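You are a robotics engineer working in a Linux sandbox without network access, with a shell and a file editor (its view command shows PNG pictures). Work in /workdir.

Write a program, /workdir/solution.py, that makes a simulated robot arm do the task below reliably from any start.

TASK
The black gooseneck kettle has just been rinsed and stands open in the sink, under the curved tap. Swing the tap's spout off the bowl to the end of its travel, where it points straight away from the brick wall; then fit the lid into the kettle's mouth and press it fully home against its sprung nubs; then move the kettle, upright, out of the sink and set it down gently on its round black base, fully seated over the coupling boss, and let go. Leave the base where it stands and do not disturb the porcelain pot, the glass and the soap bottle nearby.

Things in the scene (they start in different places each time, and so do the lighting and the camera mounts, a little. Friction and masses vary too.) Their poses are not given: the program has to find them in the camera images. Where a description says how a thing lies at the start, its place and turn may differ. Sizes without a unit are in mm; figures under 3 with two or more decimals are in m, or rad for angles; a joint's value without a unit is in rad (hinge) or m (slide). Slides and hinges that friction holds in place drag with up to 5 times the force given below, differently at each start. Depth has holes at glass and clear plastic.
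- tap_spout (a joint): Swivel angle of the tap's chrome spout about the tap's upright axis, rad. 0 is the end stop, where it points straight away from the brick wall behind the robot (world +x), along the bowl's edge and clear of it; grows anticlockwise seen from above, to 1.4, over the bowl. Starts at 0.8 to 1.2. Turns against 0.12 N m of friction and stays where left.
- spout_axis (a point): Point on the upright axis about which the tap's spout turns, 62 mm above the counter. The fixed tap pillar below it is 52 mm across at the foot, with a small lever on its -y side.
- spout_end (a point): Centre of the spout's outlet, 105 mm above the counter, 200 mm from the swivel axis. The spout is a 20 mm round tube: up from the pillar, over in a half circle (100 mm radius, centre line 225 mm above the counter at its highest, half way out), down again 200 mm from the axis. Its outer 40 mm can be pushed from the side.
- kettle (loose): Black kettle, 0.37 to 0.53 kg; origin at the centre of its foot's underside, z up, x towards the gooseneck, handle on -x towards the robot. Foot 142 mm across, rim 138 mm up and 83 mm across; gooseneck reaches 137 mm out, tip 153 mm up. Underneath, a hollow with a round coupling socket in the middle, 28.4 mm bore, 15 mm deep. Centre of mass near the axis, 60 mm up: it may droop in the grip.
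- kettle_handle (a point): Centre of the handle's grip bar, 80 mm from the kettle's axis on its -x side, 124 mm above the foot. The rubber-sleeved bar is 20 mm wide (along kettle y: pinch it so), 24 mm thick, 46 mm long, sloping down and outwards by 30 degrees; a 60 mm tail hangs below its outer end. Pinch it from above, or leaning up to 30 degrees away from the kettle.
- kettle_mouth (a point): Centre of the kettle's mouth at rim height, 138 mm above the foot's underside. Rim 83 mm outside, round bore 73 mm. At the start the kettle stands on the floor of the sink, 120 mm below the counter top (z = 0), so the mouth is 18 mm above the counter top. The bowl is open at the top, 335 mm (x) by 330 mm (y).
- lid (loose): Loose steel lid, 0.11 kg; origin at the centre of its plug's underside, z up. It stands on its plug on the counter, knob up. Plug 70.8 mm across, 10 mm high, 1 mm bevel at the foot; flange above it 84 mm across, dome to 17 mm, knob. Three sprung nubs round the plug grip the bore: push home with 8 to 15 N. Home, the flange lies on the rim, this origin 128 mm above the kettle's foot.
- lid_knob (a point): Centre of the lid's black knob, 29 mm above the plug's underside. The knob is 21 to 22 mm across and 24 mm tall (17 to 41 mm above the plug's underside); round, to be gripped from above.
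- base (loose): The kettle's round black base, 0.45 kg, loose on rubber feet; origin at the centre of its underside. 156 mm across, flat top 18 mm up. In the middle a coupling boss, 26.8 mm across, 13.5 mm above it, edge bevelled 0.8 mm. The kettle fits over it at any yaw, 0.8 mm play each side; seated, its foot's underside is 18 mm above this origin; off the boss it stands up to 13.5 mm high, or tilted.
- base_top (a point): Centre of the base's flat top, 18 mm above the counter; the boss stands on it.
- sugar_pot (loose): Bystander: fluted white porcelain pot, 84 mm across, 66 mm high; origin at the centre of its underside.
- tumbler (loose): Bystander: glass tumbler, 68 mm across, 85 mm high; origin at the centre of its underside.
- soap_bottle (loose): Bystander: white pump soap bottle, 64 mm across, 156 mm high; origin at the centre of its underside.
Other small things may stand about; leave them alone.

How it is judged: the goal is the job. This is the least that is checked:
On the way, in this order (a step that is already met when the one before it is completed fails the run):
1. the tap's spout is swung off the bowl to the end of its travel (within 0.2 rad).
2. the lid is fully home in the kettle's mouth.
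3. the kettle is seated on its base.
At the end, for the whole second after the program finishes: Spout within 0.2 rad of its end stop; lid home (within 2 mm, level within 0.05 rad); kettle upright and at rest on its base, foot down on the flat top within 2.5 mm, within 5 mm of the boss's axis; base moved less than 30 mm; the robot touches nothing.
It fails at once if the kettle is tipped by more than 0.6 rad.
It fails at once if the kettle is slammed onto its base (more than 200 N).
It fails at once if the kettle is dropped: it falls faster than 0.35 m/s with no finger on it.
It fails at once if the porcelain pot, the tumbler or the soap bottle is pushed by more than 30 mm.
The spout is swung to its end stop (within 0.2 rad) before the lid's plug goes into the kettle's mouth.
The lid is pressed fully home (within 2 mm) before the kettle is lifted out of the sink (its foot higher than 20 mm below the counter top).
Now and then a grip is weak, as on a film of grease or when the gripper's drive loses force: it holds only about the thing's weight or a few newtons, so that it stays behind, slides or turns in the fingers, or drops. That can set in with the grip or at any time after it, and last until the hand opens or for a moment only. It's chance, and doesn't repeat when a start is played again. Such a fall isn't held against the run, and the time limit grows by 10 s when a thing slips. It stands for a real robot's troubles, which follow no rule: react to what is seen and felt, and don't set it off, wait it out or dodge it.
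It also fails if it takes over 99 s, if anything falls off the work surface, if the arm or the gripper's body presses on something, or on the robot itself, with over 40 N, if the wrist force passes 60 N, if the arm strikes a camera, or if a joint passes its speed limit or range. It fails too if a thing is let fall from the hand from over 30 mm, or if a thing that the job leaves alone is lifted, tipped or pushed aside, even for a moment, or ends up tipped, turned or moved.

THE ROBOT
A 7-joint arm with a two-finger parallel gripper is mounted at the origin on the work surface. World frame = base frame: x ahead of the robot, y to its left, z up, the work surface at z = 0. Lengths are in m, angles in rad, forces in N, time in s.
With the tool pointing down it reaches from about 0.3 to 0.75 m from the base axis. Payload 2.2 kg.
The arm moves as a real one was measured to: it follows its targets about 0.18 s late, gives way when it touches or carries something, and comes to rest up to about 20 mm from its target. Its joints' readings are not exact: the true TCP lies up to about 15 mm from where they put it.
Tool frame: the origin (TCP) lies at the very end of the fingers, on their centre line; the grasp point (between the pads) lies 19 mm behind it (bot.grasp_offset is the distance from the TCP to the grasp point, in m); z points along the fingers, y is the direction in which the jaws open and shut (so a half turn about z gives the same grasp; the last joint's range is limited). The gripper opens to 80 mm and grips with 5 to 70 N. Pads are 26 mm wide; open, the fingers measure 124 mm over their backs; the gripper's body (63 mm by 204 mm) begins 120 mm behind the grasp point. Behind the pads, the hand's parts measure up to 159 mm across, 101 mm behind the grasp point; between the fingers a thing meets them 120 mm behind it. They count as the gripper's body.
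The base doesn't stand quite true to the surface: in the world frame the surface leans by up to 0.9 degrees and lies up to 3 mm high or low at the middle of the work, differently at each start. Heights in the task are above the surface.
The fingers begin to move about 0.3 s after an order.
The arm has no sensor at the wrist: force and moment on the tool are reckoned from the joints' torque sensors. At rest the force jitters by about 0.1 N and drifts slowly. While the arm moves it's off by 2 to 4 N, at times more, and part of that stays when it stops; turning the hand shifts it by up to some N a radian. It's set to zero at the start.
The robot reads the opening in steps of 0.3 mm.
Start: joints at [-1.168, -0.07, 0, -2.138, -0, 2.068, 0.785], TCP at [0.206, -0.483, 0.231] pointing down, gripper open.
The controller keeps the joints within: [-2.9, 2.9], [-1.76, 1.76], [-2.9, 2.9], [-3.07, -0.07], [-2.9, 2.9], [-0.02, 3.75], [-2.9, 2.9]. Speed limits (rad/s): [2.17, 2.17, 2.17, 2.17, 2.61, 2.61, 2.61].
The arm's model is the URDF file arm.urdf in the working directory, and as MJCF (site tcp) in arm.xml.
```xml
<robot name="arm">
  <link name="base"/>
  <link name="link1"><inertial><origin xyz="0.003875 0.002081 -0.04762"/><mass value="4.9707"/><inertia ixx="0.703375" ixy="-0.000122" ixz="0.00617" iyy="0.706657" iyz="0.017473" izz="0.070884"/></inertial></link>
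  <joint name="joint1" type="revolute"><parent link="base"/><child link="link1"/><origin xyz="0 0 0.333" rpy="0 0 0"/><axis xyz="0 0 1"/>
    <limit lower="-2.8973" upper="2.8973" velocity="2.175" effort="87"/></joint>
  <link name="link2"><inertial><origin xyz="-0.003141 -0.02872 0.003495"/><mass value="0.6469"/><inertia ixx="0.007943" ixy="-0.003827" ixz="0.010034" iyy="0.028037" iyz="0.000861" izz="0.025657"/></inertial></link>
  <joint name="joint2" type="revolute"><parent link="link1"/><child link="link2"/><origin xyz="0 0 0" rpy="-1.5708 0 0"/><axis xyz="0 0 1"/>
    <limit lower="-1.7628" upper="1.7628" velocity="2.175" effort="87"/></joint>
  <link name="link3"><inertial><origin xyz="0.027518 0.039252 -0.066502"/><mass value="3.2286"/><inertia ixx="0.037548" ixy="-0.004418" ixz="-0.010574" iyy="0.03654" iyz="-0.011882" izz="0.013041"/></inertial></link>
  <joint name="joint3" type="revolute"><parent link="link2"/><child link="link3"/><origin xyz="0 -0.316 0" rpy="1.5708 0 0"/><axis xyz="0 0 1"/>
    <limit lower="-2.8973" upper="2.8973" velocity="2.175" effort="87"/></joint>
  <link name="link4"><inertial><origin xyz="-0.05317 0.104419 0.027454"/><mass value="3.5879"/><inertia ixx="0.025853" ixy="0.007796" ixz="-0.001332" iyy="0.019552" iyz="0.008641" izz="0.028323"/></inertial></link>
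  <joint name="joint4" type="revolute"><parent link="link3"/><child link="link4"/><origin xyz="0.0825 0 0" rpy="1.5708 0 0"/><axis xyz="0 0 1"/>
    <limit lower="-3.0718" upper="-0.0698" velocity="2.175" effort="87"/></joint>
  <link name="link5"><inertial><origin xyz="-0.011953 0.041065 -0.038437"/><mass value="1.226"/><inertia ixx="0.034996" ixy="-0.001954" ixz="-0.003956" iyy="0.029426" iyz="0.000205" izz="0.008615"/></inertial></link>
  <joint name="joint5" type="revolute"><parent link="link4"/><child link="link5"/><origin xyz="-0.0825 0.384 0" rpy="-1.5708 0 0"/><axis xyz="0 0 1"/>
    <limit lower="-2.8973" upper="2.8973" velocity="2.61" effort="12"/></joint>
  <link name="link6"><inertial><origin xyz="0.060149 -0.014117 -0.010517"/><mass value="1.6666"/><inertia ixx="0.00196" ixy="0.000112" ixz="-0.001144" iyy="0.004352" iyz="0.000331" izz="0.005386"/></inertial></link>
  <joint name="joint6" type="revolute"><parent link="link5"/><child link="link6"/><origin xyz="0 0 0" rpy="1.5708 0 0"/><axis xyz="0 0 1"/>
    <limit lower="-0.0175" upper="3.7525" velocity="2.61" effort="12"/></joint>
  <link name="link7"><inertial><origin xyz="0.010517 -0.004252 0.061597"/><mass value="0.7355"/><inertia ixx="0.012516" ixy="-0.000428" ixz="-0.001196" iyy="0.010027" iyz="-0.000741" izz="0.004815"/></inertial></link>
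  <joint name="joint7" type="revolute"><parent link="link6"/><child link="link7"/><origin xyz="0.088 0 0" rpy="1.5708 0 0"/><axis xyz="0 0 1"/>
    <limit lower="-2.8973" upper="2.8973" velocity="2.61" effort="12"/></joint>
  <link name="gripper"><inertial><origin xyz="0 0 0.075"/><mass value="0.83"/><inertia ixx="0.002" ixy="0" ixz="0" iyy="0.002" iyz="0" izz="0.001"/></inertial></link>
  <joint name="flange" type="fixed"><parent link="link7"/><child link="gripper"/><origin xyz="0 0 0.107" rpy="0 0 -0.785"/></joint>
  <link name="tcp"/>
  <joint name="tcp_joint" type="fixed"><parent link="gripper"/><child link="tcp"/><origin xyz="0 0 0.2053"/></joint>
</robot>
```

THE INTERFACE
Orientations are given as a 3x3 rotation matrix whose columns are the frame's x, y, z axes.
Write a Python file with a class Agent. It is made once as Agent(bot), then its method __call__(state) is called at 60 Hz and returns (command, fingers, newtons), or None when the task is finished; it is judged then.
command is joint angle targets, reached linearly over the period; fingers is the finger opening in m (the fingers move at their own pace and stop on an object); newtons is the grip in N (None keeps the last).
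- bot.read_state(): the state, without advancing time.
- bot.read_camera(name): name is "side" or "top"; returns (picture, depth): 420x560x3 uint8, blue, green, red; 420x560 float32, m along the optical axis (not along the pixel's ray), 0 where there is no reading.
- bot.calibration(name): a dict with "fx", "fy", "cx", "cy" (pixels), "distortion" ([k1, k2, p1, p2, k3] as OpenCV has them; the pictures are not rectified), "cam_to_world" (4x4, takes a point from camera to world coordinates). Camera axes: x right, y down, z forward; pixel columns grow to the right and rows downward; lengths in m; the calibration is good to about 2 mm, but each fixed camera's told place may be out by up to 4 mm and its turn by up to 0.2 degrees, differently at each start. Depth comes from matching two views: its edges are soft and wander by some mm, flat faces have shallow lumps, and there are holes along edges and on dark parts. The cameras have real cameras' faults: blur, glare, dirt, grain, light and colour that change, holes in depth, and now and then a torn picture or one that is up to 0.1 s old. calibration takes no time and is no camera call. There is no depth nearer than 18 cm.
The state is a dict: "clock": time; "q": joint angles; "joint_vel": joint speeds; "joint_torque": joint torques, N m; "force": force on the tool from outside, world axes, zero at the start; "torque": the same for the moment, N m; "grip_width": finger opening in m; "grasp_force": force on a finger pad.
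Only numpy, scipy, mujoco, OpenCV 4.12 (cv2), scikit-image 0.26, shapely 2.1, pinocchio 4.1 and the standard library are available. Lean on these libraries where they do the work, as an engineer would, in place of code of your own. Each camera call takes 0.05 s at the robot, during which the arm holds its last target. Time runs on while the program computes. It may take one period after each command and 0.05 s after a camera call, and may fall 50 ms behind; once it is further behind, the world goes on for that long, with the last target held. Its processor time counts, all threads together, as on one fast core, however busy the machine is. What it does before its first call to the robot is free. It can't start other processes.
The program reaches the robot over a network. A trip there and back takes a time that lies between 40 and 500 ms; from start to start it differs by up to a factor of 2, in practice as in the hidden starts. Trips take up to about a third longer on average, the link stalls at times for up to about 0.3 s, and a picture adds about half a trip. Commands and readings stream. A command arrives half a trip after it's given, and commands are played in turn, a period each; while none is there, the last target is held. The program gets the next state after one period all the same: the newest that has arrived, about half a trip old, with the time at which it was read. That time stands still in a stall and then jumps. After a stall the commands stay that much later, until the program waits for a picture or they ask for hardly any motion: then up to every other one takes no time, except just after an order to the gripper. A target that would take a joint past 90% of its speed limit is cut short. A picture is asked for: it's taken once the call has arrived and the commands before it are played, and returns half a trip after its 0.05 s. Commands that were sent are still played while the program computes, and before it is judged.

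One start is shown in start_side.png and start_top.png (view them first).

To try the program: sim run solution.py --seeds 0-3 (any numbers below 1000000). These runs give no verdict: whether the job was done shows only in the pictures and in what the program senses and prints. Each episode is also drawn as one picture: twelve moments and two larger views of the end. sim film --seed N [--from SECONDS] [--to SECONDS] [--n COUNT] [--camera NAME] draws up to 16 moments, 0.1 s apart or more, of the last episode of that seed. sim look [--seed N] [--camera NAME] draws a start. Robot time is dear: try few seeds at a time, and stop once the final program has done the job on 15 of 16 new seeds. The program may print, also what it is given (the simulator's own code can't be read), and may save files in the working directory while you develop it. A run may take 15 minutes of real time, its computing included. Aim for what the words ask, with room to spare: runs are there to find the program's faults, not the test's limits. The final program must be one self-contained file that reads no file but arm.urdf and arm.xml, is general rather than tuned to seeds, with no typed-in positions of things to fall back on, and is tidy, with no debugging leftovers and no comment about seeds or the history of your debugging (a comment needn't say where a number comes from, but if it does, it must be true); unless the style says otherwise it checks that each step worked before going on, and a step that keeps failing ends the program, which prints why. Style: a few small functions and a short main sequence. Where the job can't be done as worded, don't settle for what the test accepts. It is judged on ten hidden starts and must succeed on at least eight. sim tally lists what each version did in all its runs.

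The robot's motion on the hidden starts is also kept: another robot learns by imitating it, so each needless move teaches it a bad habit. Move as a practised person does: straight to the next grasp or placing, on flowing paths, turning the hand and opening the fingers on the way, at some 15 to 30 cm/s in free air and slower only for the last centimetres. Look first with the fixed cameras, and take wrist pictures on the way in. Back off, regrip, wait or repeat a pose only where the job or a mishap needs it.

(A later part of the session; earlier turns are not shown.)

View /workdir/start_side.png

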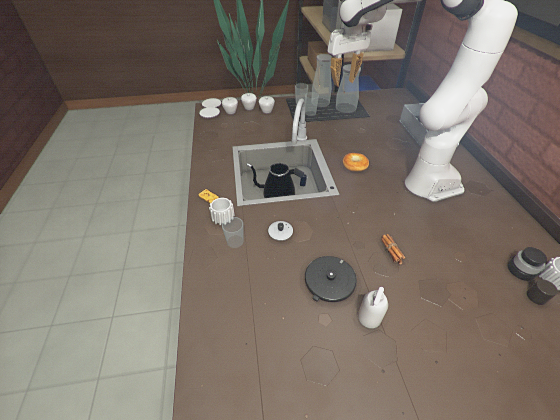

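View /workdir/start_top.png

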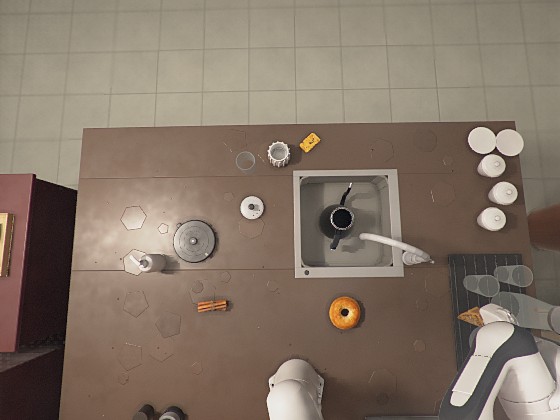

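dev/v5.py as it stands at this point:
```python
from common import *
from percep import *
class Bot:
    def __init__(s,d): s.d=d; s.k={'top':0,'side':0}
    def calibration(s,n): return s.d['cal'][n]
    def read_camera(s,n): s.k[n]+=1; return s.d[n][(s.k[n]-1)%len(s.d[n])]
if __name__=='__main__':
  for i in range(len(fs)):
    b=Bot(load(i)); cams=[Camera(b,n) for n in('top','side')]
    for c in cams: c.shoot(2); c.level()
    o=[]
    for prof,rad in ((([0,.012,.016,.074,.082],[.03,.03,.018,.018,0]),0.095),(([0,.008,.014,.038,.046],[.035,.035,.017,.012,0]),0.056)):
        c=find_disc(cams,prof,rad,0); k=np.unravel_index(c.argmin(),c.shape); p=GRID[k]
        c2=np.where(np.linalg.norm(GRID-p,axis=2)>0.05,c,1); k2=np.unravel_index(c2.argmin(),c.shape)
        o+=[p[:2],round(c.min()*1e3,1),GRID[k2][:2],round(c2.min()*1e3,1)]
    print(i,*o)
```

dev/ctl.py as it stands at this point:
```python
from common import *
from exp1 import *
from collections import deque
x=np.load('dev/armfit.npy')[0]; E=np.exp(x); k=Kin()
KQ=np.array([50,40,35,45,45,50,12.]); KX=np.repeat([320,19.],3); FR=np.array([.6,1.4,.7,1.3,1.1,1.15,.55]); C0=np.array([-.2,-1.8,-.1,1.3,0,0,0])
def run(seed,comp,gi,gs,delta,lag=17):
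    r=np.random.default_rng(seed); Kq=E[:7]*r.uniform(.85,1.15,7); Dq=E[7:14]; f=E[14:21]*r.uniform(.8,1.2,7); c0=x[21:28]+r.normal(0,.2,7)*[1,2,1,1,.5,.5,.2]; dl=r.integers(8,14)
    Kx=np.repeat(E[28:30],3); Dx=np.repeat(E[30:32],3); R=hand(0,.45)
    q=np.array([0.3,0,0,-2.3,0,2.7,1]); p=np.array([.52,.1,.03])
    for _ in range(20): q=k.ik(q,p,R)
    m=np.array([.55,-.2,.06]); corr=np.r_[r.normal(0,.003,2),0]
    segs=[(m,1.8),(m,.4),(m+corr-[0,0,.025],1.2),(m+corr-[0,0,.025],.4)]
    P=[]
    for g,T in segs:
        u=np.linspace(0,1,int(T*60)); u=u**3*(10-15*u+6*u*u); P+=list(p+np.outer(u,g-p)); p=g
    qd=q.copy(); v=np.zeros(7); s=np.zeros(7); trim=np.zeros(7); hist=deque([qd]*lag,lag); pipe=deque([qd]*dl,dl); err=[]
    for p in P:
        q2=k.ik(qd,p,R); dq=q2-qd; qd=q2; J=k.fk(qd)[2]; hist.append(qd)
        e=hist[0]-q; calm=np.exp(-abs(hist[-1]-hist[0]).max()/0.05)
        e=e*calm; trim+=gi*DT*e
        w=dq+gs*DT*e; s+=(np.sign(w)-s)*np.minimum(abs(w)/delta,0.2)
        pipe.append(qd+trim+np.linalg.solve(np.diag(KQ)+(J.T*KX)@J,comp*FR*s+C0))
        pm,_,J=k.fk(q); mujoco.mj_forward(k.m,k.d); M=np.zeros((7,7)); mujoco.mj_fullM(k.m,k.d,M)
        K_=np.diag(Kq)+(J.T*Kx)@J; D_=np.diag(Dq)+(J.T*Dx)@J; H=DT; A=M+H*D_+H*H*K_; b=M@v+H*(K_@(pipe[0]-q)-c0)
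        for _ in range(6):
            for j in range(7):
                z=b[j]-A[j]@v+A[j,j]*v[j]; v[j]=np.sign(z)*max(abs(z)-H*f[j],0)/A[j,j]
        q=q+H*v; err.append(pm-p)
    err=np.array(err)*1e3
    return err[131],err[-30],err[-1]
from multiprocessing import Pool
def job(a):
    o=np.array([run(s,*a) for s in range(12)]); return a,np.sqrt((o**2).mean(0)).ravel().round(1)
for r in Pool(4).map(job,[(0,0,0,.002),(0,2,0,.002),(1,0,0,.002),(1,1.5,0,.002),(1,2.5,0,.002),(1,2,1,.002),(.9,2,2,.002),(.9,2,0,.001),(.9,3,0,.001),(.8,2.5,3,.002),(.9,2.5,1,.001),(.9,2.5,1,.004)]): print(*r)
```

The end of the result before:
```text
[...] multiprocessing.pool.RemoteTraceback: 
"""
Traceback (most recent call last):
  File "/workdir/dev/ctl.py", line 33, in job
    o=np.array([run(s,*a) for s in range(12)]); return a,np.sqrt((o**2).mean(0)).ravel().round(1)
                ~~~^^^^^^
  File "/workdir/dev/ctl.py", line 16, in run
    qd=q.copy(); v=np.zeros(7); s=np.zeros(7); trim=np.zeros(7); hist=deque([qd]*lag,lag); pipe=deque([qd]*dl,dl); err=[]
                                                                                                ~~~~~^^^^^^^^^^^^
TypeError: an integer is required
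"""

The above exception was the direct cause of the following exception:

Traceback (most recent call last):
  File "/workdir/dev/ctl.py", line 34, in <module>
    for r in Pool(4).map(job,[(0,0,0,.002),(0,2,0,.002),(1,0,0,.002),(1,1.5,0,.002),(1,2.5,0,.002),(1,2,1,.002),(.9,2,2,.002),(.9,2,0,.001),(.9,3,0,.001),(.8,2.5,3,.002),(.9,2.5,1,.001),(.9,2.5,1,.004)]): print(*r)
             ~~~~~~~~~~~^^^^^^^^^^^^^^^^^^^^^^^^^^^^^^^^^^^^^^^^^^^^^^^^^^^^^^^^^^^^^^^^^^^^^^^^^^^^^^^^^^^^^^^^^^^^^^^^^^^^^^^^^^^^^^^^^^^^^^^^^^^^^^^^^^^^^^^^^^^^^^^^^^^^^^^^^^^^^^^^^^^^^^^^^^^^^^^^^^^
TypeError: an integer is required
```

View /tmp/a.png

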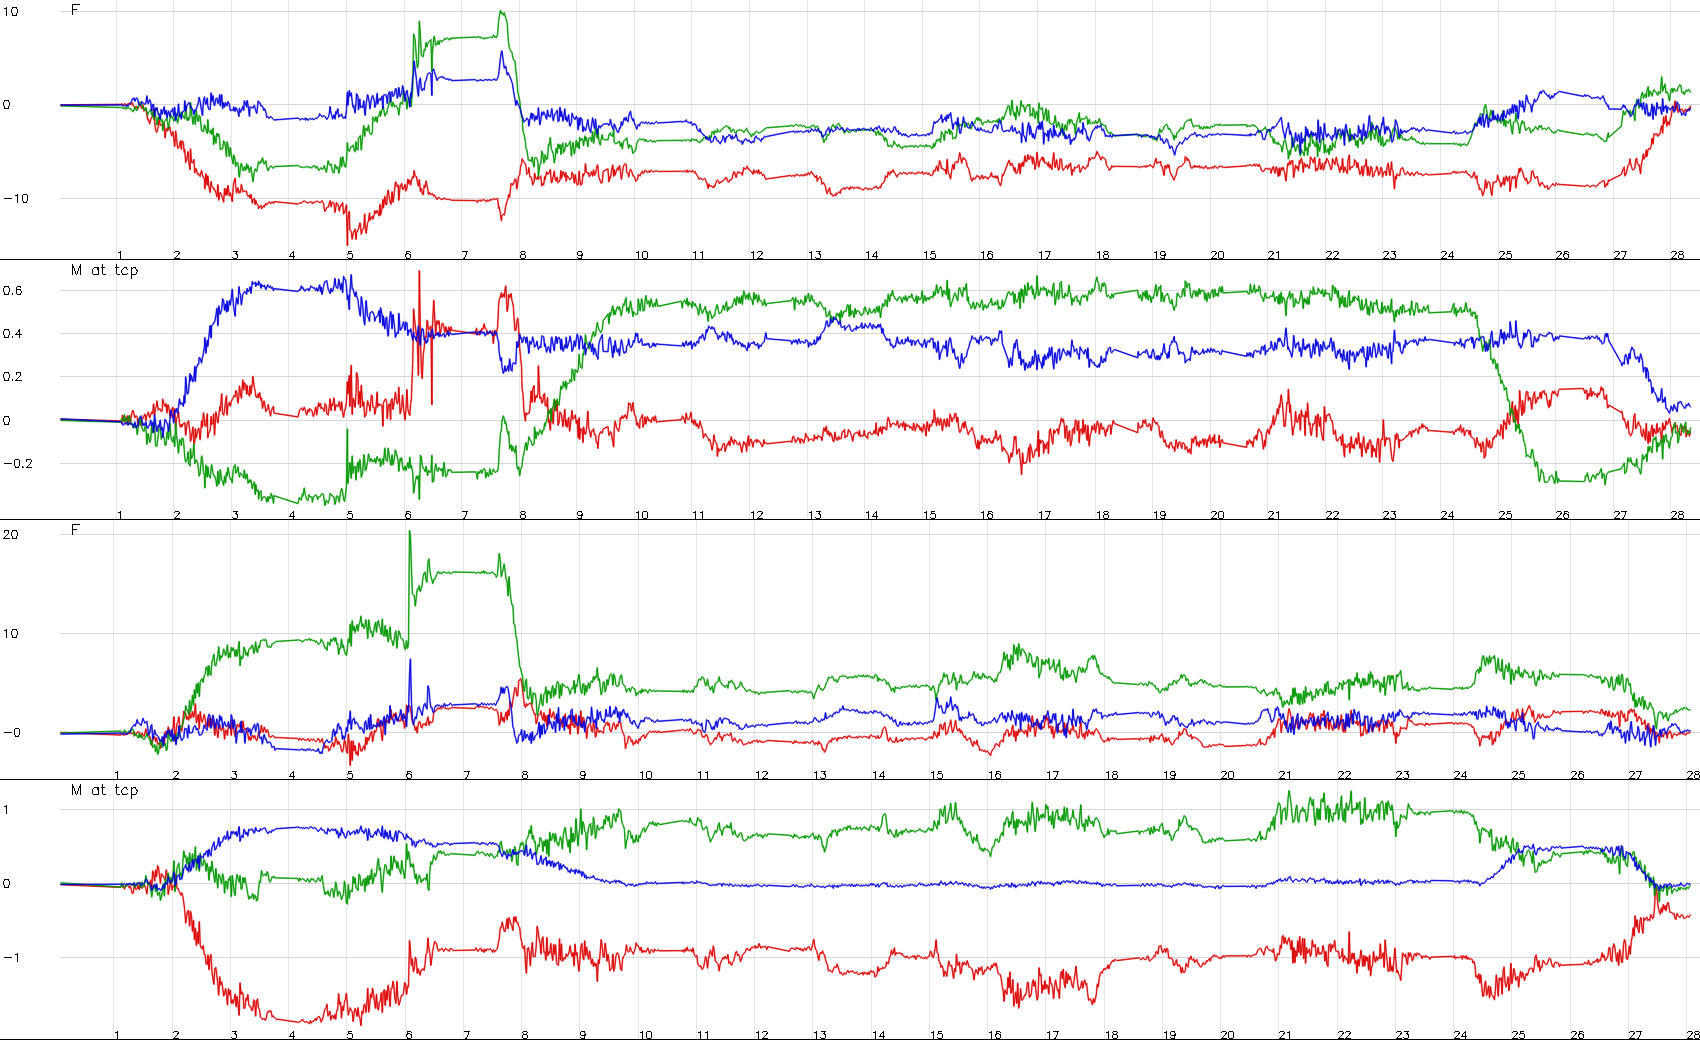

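```bash
cd /workdir; sed -i 's/dl=r.integers(8,14)/dl=int(r.integers(8,14))/' dev/ctl.py; OMP_NUM_THREADS=1 python dev/ctl.py
```

```text
(0, 0, 0, 0.002) [ 3.   1.3  0.8  2.8  1.6 10.5  3.1  1.8  5.5]
(0, 2, 0, 0.002) [0.7 2.2 0.9 1.6 1.7 9.7 2.1 0.8 1.9]
(1, 0, 0, 0.002) [1.5 3.  1.4 1.5 1.4 3.3 1.7 1.1 1.4]
(1, 1.5, 0, 0.002) [0.6 3.  1.3 1.3 2.1 2.3 0.9 1.5 1.6]
(1, 2.5, 0, 0.002) [0.5 3.2 1.2 1.5 2.6 2.1 1.1 1.8 1.7]
(1, 2, 1, 0.002) [0.6 2.7 1.2 1.1 2.2 2.5 0.5 1.4 1.4]
(0.9, 2, 2, 0.002) [0.6 2.5 1.1 1.3 1.7 2.9 0.5 1.1 1.4]
(0.9, 2, 0, 0.001) [0.4 3.  1.3 1.4 2.3 2.9 0.8 1.3 1.4]
(0.9, 3, 0, 0.001) [0.6 3.3 1.1 1.3 2.5 2.6 0.9 1.2 1.7]
(0.8, 2.5, 3, 0.002) [0.7 2.5 1.  1.5 1.7 3.3 0.6 0.9 1.3]
(0.9, 2.5, 1, 0.001) [0.9 2.6 1.1 1.1 1.6 3.  0.6 0.8 1.4]
(0.9, 2.5, 1, 0.004) [0.5 2.9 1.2 1.2 2.4 2.4 0.6 1.3 1.4]
```

```bash
cd /workdir; python - <<'E'
s=open('dev/ctl.py').read()
s=s.replace("def run(seed,comp,gi,gs,delta,lag=17):","def run(seed,comp,gi,gs,delta,lag=17,gate=.05,kp=0,vff=0,rate=.2):")
s=s.replace("/0.05)","/gate)").replace("pipe.append(qd+trim","pipe.append(qd+trim+kp*e+vff*dq/DT").replace("/delta,0.2)","/delta,rate)")
s=s.replace("return err[131],err[-30],err[-1]","return err[131],err[-40],err[-1]")
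s=s[:s.index('for r in Pool')]+'''
A=[(.9,2,2,.002,17,.05),(.9,2,2,.002,17,.02),(.9,2,2,.002,12,.05,0,.1),(.9,2,2,.002,12,.02,0,.1),(.9,2,4,.002,12,.02,0,.1),(.9,2,2,.002,12,.02,0.4,.1),(.9,3,3,.002,12,.02,0.4,.1),(.9,3,3,.002,12,.01,0.4,.1),(.9,2,2,.001,12,.02,0.4,.1),(.9,2,2,.001,12,.02,0.7,.1),(.8,2,4,.001,12,.02,0.4,.1),(.9,2,1,.001,12,.02,0.4,.1,.1),(.9,2,2,.001,12,.02,0.4,.12,.1),(1,2,2,.002,12,.02,0.4,.1),(.9,2,2,.002,13,.02,0.4,.08),(.9,2,0,.002,12,.02,0.4,.1)]
for r in Pool(4).map(job,A): print(r[1],r[0])
'''
open('dev/ctl.py','w').write(s)
E
OMP_NUM_THREADS=1 python dev/ctl.py
```

```text
[0.6 2.5 1.1 2.  1.9 7.5 0.5 1.1 1.4] (0.9, 2, 2, 0.002, 17, 0.05)
[0.9 2.2 1.1 1.9 2.2 7.6 0.6 1.3 1.5] (0.9, 2, 2, 0.002, 17, 0.02)
[1.3 2.7 0.6 1.3 1.5 3.2 0.6 0.5 1.4] (0.9, 2, 2, 0.002, 12, 0.05, 0, 0.1)
[0.7 1.8 0.8 1.3 2.1 3.2 0.4 0.7 1.7] (0.9, 2, 2, 0.002, 12, 0.02, 0, 0.1)
[0.9 2.5 0.8 1.  1.4 3.2 0.4 0.7 1.5] (0.9, 2, 4, 0.002, 12, 0.02, 0, 0.1)
[0.8 2.  0.5 1.1 1.5 3.1 0.3 0.6 1. ] (0.9, 2, 2, 0.002, 12, 0.02, 0.4, 0.1)
[1.3 3.6 0.7 0.9 1.  3.4 0.6 0.6 0.8] (0.9, 3, 3, 0.002, 12, 0.02, 0.4, 0.1)
[0.9 2.8 0.6 1.2 1.4 3.3 0.4 0.6 1.1] (0.9, 3, 3, 0.002, 12, 0.01, 0.4, 0.1)
[1.  2.7 0.7 1.  1.2 3.3 0.3 0.6 0.8] (0.9, 2, 2, 0.001, 12, 0.02, 0.4, 0.1)
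[1.1 3.  0.8 0.9 1.5 3.4 0.3 0.5 0.7] (0.9, 2, 2, 0.001, 12, 0.02, 0.7, 0.1)
[0.8 2.6 0.5 1.1 1.5 4.  0.5 0.5 0.8] (0.8, 2, 4, 0.001, 12, 0.02, 0.4, 0.1)
[0.8 1.6 0.5 1.3 1.7 3.2 0.4 0.7 1.1] (0.9, 2, 1, 0.001, 12, 0.02, 0.4, 0.1, 0.1)
[1.3 3.5 0.6 0.8 1.2 2.6 0.3 0.6 0.9] (0.9, 2, 2, 0.001, 12, 0.02, 0.4, 0.12, 0.1)
[1.1 2.5 0.7 0.9 1.1 3.  0.5 0.7 1. ] (1, 2, 2, 0.002, 12, 0.02, 0.4, 0.1)
[0.6 1.3 0.4 1.3 1.8 4.  0.4 0.7 1. ] (0.9, 2, 2, 0.002, 13, 0.02, 0.4, 0.08)
[0.8 1.3 0.8 1.2 2.5 2.9 0.7 1.5 1.2] (0.9, 2, 0, 0.002, 12, 0.02, 0.4, 0.1)
```

```bash
cd /workdir; cat > dev/vision.py <<'E'
from collections import deque, namedtuple

import cv2
import mujoco
import numpy as np
from scipy import ndimage
from scipy.optimize import least_squares
from scipy.spatial.transform import Rotation

DT = 1 / 60
UP = np.array([0.0, 0.0, 1.0])
UPRIGHT = np.eye(3)


def heading(angle):
    return np.stack([np.cos(angle), np.sin(angle), np.zeros_like(angle)], -1)


def turn(rotvec):
    return cv2.Rodrigues(np.asarray(rotvec, float))[0]


def rings(*profile, count=72):
    """Points on a body of revolution, given as (radius, height) pairs."""
    around = heading(np.arange(count) * 2 * np.pi / count)
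    return np.vstack([radius * around + height * UP for radius, height in profile])


class Camera:
    """A fixed camera and its latest picture."""

    def __init__(self, bot, name):
        c = bot.calibration(name)
        self.bot, self.name = bot, name
        self.K = np.array([[c["fx"], 0, c["cx"]], [0, c["fy"], c["cy"]], [0, 0, 1]])
        self.distortion = np.array(c["distortion"], float)
        pose = np.array(c["cam_to_world"], float)
        self.R, self.origin = pose[:3, :3], pose[:3, 3]
        pixels = np.dstack(np.meshgrid(np.arange(560.0), np.arange(420.0)))
        flat = cv2.undistortPoints(pixels.reshape(-1, 1, 2), self.K, self.distortion)
        self.rays = np.dstack([flat.reshape(420, 560, 2), np.ones((420, 560))]).astype("f4")

    def shoot(self, count=1):
        pictures, depths = zip(*[self.bot.read_camera(self.name) for _ in range(count)])
        blue, green, red = cv2.split(cv2.GaussianBlur(np.mean(pictures, 0, dtype="f4"), (0, 0), 0.6))
        grey = (blue + green + red) / 3
        warm = 100 * (red + green - 2 * blue) / (grey + 15)
        self.layers = {"light": grey, "dark": -grey, "warm": warm, "cool": -warm, "blue": blue}
        with np.errstate(invalid="ignore"):
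            self.depth = np.sum(depths, 0) / np.sum(np.array(depths) > 0, 0, dtype="f4")
        self.nearest = cv2.erode(np.nan_to_num(self.depth, nan=9.0), np.ones((3, 3)))

    def cloud(self):
        return cv2.transform(self.rays * self.depth[..., None], np.c_[self.R, self.origin])

    def project(self, points):
        local = (points - self.origin) @ self.R
        xy = local[..., :2] / local[..., 2:]
        r2 = (xy**2).sum(-1, keepdims=True)
        k1, k2, p1, p2, k3 = self.distortion
        scale = 1 + r2 * (k1 + r2 * (k2 + r2 * k3)) + 2 * xy @ [[p2], [p1]]
        return (xy * scale + r2 * [p2, p1]) * self.K.diagonal()[:2] + self.K[:2, 2]

    def sample(self, layer, points):
        return lookup(layer, self.project(points))

    def sees(self, points):
        return self.sample(self.nearest, points) > (points - self.origin) @ self.R[:, 2] - 0.045

    def level(self):
        """Re-reference the camera to the counter; returns the counter's lean and height."""
        p = self.cloud()[::4, ::4].reshape(-1, 3).astype(float)
        p = p[(np.hypot(p[:, 0], p[:, 1]) < 0.8) & (p[:, 0] > 0.15)]
        terms, plane = np.c_[p[:, :2], np.ones(len(p))], np.zeros(3)
        for band in (0.025, 0.012, 0.007, 0.006):
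            flat = abs(terms @ plane - p[:, 2]) < band
            plane = np.linalg.lstsq(terms[flat], p[flat, 2], rcond=None)[0]
        lean = np.array([-plane[1], plane[0], 0])
        self.R, self.origin = turn(lean) @ self.R, turn(lean) @ self.origin - plane[2] * UP
        return lean, plane[2]


def lookup(layer, uv):
    return ndimage.map_coordinates(layer, [uv[..., 1], uv[..., 0]], order=1, mode="nearest")


Shape = namedtuple("Shape", "parts layer")  # convex point sets, and the layer they stand out in
Fit = namedtuple("Fit", "p R match")
STEP = 0.25
OFFSETS = np.arange(-10, 10 + STEP, STEP)
GUESSES = np.random.default_rng(0).uniform(-2, 2, (1500, 6))


def silhouette(camera, points):
    """Points one pixel apart round a convex part's outline, with their normals in the picture."""
    uv = camera.project(points)
    hull = cv2.convexHull(uv.astype("f4"), returnPoints=False).ravel()
    loop = np.r_[hull, hull[0]]
    sides = np.diff(uv[loop], axis=0)
    lengths = np.linalg.norm(sides, axis=1)
    run = np.r_[0, np.cumsum(lengths)]
    along = np.arange(0.5, run[-1])
    side = np.searchsorted(run, along) - 1
    outline = np.stack([np.interp(along, run, x) for x in points[loop].T], 1)
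    return outline, sides[side, ::-1] * [1, -1] / lengths[side, None]


def edge_profiles(camera, shape, p, R):
    """For each visible outline point: edge strength across it, and pixels moved per unit of pose."""
    points, normals = map(np.vstack, zip(*[silhouette(camera, part @ R.T + p) for part in shape.parts]))
    seen = camera.sees(points)
    points, normals = points[seen], normals[seen]
    uv = camera.project(points)
    across = lookup(camera.layers[shape.layer], uv[:, None] + normals[:, None] * OFFSETS[:, None])
    strength = -ndimage.gaussian_filter1d(across, 0.4 / STEP, axis=1, order=1) / STEP
    slide = ((camera.project(points + 1e-4 * np.eye(3)[:, None]) - uv) * normals).sum(-1).T / 1e-4
    typical = np.median(strength[:, abs(OFFSETS) < 4].max(1)) if seen.any() else 0
    return strength / max(typical, 4.0), np.c_[slide, np.cross(points - p, slide)]


def fit_outline(cameras, shapes, p, R, shift, tilt=(0, 0, 0)):
    """The pose near (p, R) that puts the shapes' outlines on edges in the pictures.

    shift and tilt are the expected errors along and about the world axes."""
    spread, x = np.r_[shift, tilt], np.zeros(6)
    pose = lambda: (p + (x * spread)[:3], turn((x * spread)[3:]) @ R)
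    for window in (None, 2.0, 1.5, 1.25, 1.25):
        found = [edge_profiles(camera, shape, *pose()) for camera in cameras for shape in shapes]
        strength, rows = map(np.vstack, zip(*found))
        rows, each = rows * spread, np.arange(len(rows))
        if len(rows) < 20:
            return Fit(p, R, 0.0)
        if window is None:
            bins = np.clip((GUESSES @ rows.T - OFFSETS[0]) / STEP + 0.5, 0, len(OFFSETS) - 1).astype(int)
            x = GUESSES[ndimage.gaussian_filter1d(np.tanh(np.maximum(strength, 0)), 2, axis=1)[each, bins].sum(1).argmax()]
            continue
        peak = np.where(abs(OFFSETS) <= window, strength, -np.inf).argmax(1)
        before, top, after = strength[each, peak - 1], strength[each, peak], strength[each, peak + 1]
        trust = np.clip(top, 0, 1) ** 2 * ((top >= before) & (top >= after))
        miss = OFFSETS[peak] + STEP * np.clip((after - before) / (4 * top - 2 * before - 2 * after + 1e-9), -1, 1)
        change = np.zeros(6)
        for _ in range(4):
            agree = trust / (1 + ((miss - rows @ change) / 0.4) ** 2)
            change = np.linalg.solve((rows.T * agree) @ rows + 0.5 * np.eye(6), rows.T @ (agree * miss) - 0.5 * x)
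        x = x + change
    fit_outline.last=(miss,agree,rows)
    return Fit(*pose(), agree.mean())

CELL = 0.004
GRID = np.dstack(np.meshgrid(np.arange(0.2, 0.85, CELL), np.arange(-0.65, 0.65, CELL), [0.0], indexing="ij"))
E
cat > dev/v11.py <<'E'
from v5 import *
import vision as V, time
from vision import rings, Shape, fit_outline, UPRIGHT
LID=Shape([rings((.042,.010),(.042,.012))],'blue')
BASE=Shape([rings((.078,.004),(.078,.016))],'cool')
out=[]
for i in range(len(fs)):
    b=Bot(load(i)); cams=[Camera(b,n) for n in('top','side')]
    for c in cams: c.shoot(2); c.level()
    base=best_cell(find_disc(cams,([0,.012,.016,.074,.082],[.03,.03,.018,.018,0]),0.095,0))
    lid=best_cell(find_disc(cams,([0,.008,.014,.038,.046],[.035,.035,.017,.012,0]),0.056,0))
    bowl=find_bowl(cams[0]); m=find_mouth(cams,bowl)
    cs=[V.Camera(b,n) for n in('top','side')]
    for c in cs: c.shoot(3); c.level()
    r=[]; t=time.time()
    for k in range(3):
      for c in cs:
        c.shoot(1)
        for sh,p in((BASE,base),(Shape([rings((.078,.004),(.078,.016))],'dark'),base),(Shape([rings((.0045,.0318),count=16)],'light'),base),(LID,lid),(Shape([rings((.034,0))],'dark'),m),(Shape([rings((.0425,0))],'light'),m)):
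            if len(sh.parts[0])==16:
                g=V.GRID[:1,:1]*0+np.dstack(np.meshgrid(np.arange(-.008,.008,.0002),np.arange(-.008,.008,.0002),[0.0318]))+[r[-2][0],r[-2][1],0]
                uv=c.project(g); v=ndimage.map_coordinates(cv2.GaussianBlur(c.layers['light'],(0,0),.5),[uv[...,1],uv[...,0]],order=3); r.append([*g.reshape(-1,3)[v.argmax()][:2],0,0]); continue
            f=fit_outline([c],[sh],p,UPRIGHT,[.006,.006,0]); ms,ag,_=fit_outline.last; r.append([*f.p[:2],f.match/1e3,(ms*ag).sum()/ag.sum()/1e3])
    r=np.array(r).reshape(3,2,6,4)*1e3; out.append(r); a=r.mean(0)
    print(i,'side-top',*np.round(a[1,:,:2]-a[0,:,:2],1),' pin-base',*np.round(a[:,2,:2]-a[:,0,:2],1),'| ring',*np.round(a[:,5,:2]-a[:,4,:2],1))
out=np.array(out); print(time.time()-t)
print('repeat',out.std(1,ddof=1).mean(0)[...,:2].reshape(2,-1).round(2)); print('match',out.mean((0,1))[...,2],out.min((0,1))[...,2]); print('grow',out.mean((0,1))[...,3],out.std((0,1))[...,3])
E
python dev/v11.py
```

```text
0 side-top [1. 6.] [3.3 2.4] [0.2 2.4] [0.3 4.6] [1.5 6.2] [ 2.4 10. ]  pin-base [-0.9  1.6] [-1.6 -2. ] | ring [ 0.1 -0.1] [1.  3.7]
1 side-top [ 3.  -4.7] [-0.7 -3. ] [ 1.1 -6. ] [ 0.9 -6.9] [ 0.9 -5.4] [ 1.2 -2.2]  pin-base [ 0.7 -0.1] [-1.2 -1.5] | ring [-0.  0.] [0.3 3.2]
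2 side-top [-2.2 -1.4] [ 1.  -0.6] [0.8 0.8] [ 2.  -0.2] [ 3.4 -1.2] [4.5 4. ]  pin-base [ 0.4 -0.6] [3.4 1.5] | ring [-0.1 -0.6] [1.1 4.6]
3 side-top [3.8 3.6] [2.7 5.9] [3.3 5.5] [2.9 4.9] [2.4 5.5] [ 3.1 10.9]  pin-base [0.2 0.4] [-0.3  2.3] | ring [-0.1 -0.2] [0.6 5.3]
4 side-top [-1.9 -7.9] [0.1 3.6] [-0.3 -3.5] [ 0.5 -5.1] [ 2.2 -5.5] [ 2.7 -2.1]  pin-base [-1.7 -3.3] [-0.1  1.1] | ring [0.  0.1] [0.5 3.5]
5 side-top [-0.2  2.2] [2.5 7.2] [2.5 4.8] [2.5 5.2] [2.2 5.6] [ 2.9 11.5]  pin-base [-0.7  0.1] [2.  2.7] | ring [ 0.1 -0.3] [0.9 5.6]
6 side-top [-1.8  5.8] [ 3.  15.5] [0.5 4.7] [-0.4  4.8] [-0.1  4.8] [0.1 9.8]  pin-base [-2.   0.8] [ 0.3 -0.3] | ring [0. 0.] [0.2 5.1]
7 side-top [2.1 3.7] [8.9 5.8] [3.3 3.9] [3.6 3.6] [3.7 4.7] [4.6 8.2]  pin-base [0.5 0.9] [1.6 1.1] | ring [-0.2 -0.6] [0.7 2.9]
8 side-top [-0.9 -2.7] [0.2 1.6] [ 0.9 -0.4] [0.  0.3] [-0.3  3.4] [0.6 6.5]  pin-base [ 0.3 -0.3] [2.1 1.9] | ring [-0.5 -0.1] [0.4 3.1]
9 side-top [-5.1 -4.4] [-5.4  3. ] [-4.6 -3.5] [-4.3 -3.4] [-2.3 -2.4] [-1.6  1.6]  pin-base [0.1 1.1] [0.6 2.1] | ring [-0.1  0.1] [0.6 4.1]
10 side-top [5.3 1.4] [4.  3.8] [4.6 1.7] [5.6 1.2] [5.9 1.6] [5.9 6.4]  pin-base [ 0.  -0.3] [-0.7 -0.1] | ring [ 0.  -0.4] [0.  4.4]
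11 side-top [ 3.5 -3.4] [  4.4 -14.4] [ 2.7 -3.8] [ 1.4 -5.2] [ 4.3 -4.5] [ 4.1 -3.2]  pin-base [ 0.3 -1.5] [-0.5 -1.9] | ring [-0.2 -0.4] [-0.3  0.9]
12 side-top [7.9 1.6] [9.5 3.8] [ 9.1 -0.3] [9.7 0. ] [10.3  1.8] [11.1  4.5]  pin-base [0.8 2.3] [1.9 0.3] | ring [-0.1 -0.2] [0.7 2.5]
13 side-top [-5.4 -1.4] [-5.  -2.5] [-5.4 -4.3] [-5.5 -5. ] [-4.8 -4.8] [-4.2  0.5]  pin-base [-0.1  0.4] [-0.1 -2.5] | ring [-0.1 -0.2] [0.5 5.1]
0.4365215301513672
repeat [[0.42 0.4  0.22 0.81 0.06 0.08 0.03 0.03 0.03 0.02 0.05 0.03]
 [0.34 0.4  0.27 0.32 0.06 0.09 0.02 0.04 0.05 0.08 0.07 0.06]]
match [[0.3941 0.3394 0.     0.804  0.734  0.5603]
 [0.3649 0.4294 0.     0.7543 0.7031 0.434 ]] [[0.2084 0.2629 0.     0.6801 0.5737 0.4875]
 [0.2175 0.2135 0.     0.5502 0.5314 0.3832]]
grow [[-0.1744  0.0636  0.     -0.002   0.0468 -0.043 ]
 [-0.2004 -0.1052  0.     -0.019  -0.023   0.0617]] [[0.0943 0.069  0.     0.0531 0.0492 0.0497]
 [0.0861 0.0719 0.     0.0521 0.1021 0.0505]]
```

```bash
cd /workdir; cat > dev/v12.py <<'E'
from v5 import *
import vision as V
from vision import rings, Shape, fit_outline, UPRIGHT, turn
ims=[];ims2=[]
prof=[(.069,0),(.071,.004),(.070,.02),(.065,.05),(.058,.08),(.049,.11),(.042,.13),(.0415,.138)]
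for i in (1,2,3,7):
    b=Bot(load(i)); cs=[V.Camera(b,n) for n in('top','side')]
    for c in cs: c.shoot(3); c.level(); c.grey=c.layers['light']
    m=find_mouth(cs,find_bowl(cs[0])); ms=[fit_outline([c],[Shape([rings((.034,0))],'dark')],m,UPRIGHT,[.006,.006,0]).p for c in cs]
    cs[1].origin=cs[1].origin+ms[0]-ms[1]; foot=ms[0]-.138*UP
    H=np.array([[-r,0,.136-(r-.06)*.577] for r in np.linspace(.06,.098,10)]); yaws=np.arange(-.9,.9,.01)
    sc=[sum(cs[0].sample(cs[0].grey,foot+(H+[0,dy,0])@turn([0,0,y]).T).mean()*w for dy,w in((-.007,1),(.007,1),(-.014,-1),(.014,-1))) for y in yaws]; yaw=yaws[np.argmin(sc)]; print(yaw)
    X,Z=np.meshgrid(np.arange(-.14,.16,.000667),np.arange(.2,-.07,-.000667))
    P=foot+np.dstack([X,0*X,Z])@turn([0,0,yaw]).T
    a=cv2.cvtColor(np.uint8(255*(cs[1].sample(cs[1].grey,P)/255)**.6),cv2.COLOR_GRAY2BGR)
    for x in np.arange(-.14,.16,.02): cv2.line(a,(int((x+.14)/.000667),0),(int((x+.14)/.000667),500),(0,120,0) if abs(x)>1e-6 else (0,0,255))
    for z in np.arange(-.06,.2,.02): cv2.line(a,(0,int((.2-z)/.000667)),(500,int((.2-z)/.000667)),(0,120,0) if abs(z)>1e-6 else (0,0,255))
    ims.append(a); r=[]
    for c in cs:
        x,y=np.int32(c.project(foot+.07*UP))-[37,37]; a=cv2.cvtColor(cv2.resize(np.uint8(255*(c.grey[y:y+75,x:x+75]/255)**.6),None,fx=6,fy=6,interpolation=cv2.INTER_CUBIC),cv2.COLOR_GRAY2BGR)
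        for v in c.project(V.silhouette(c,rings(*prof)+foot)[0]): cv2.circle(a,tuple(np.int32((v-[x,y]+.5)*6)),1,(0,255,0),-1)
        r.append(a)
    ims2.append(np.vstack(r))
cv2.imwrite('/tmp/a.png',np.vstack([np.hstack(ims),np.hstack(ims2)]))
E
python dev/v12.py
```

View /tmp/a.png

```text
0.270000000000001
-0.059999999999999276
0.010000000000000786
-0.34999999999999953
```

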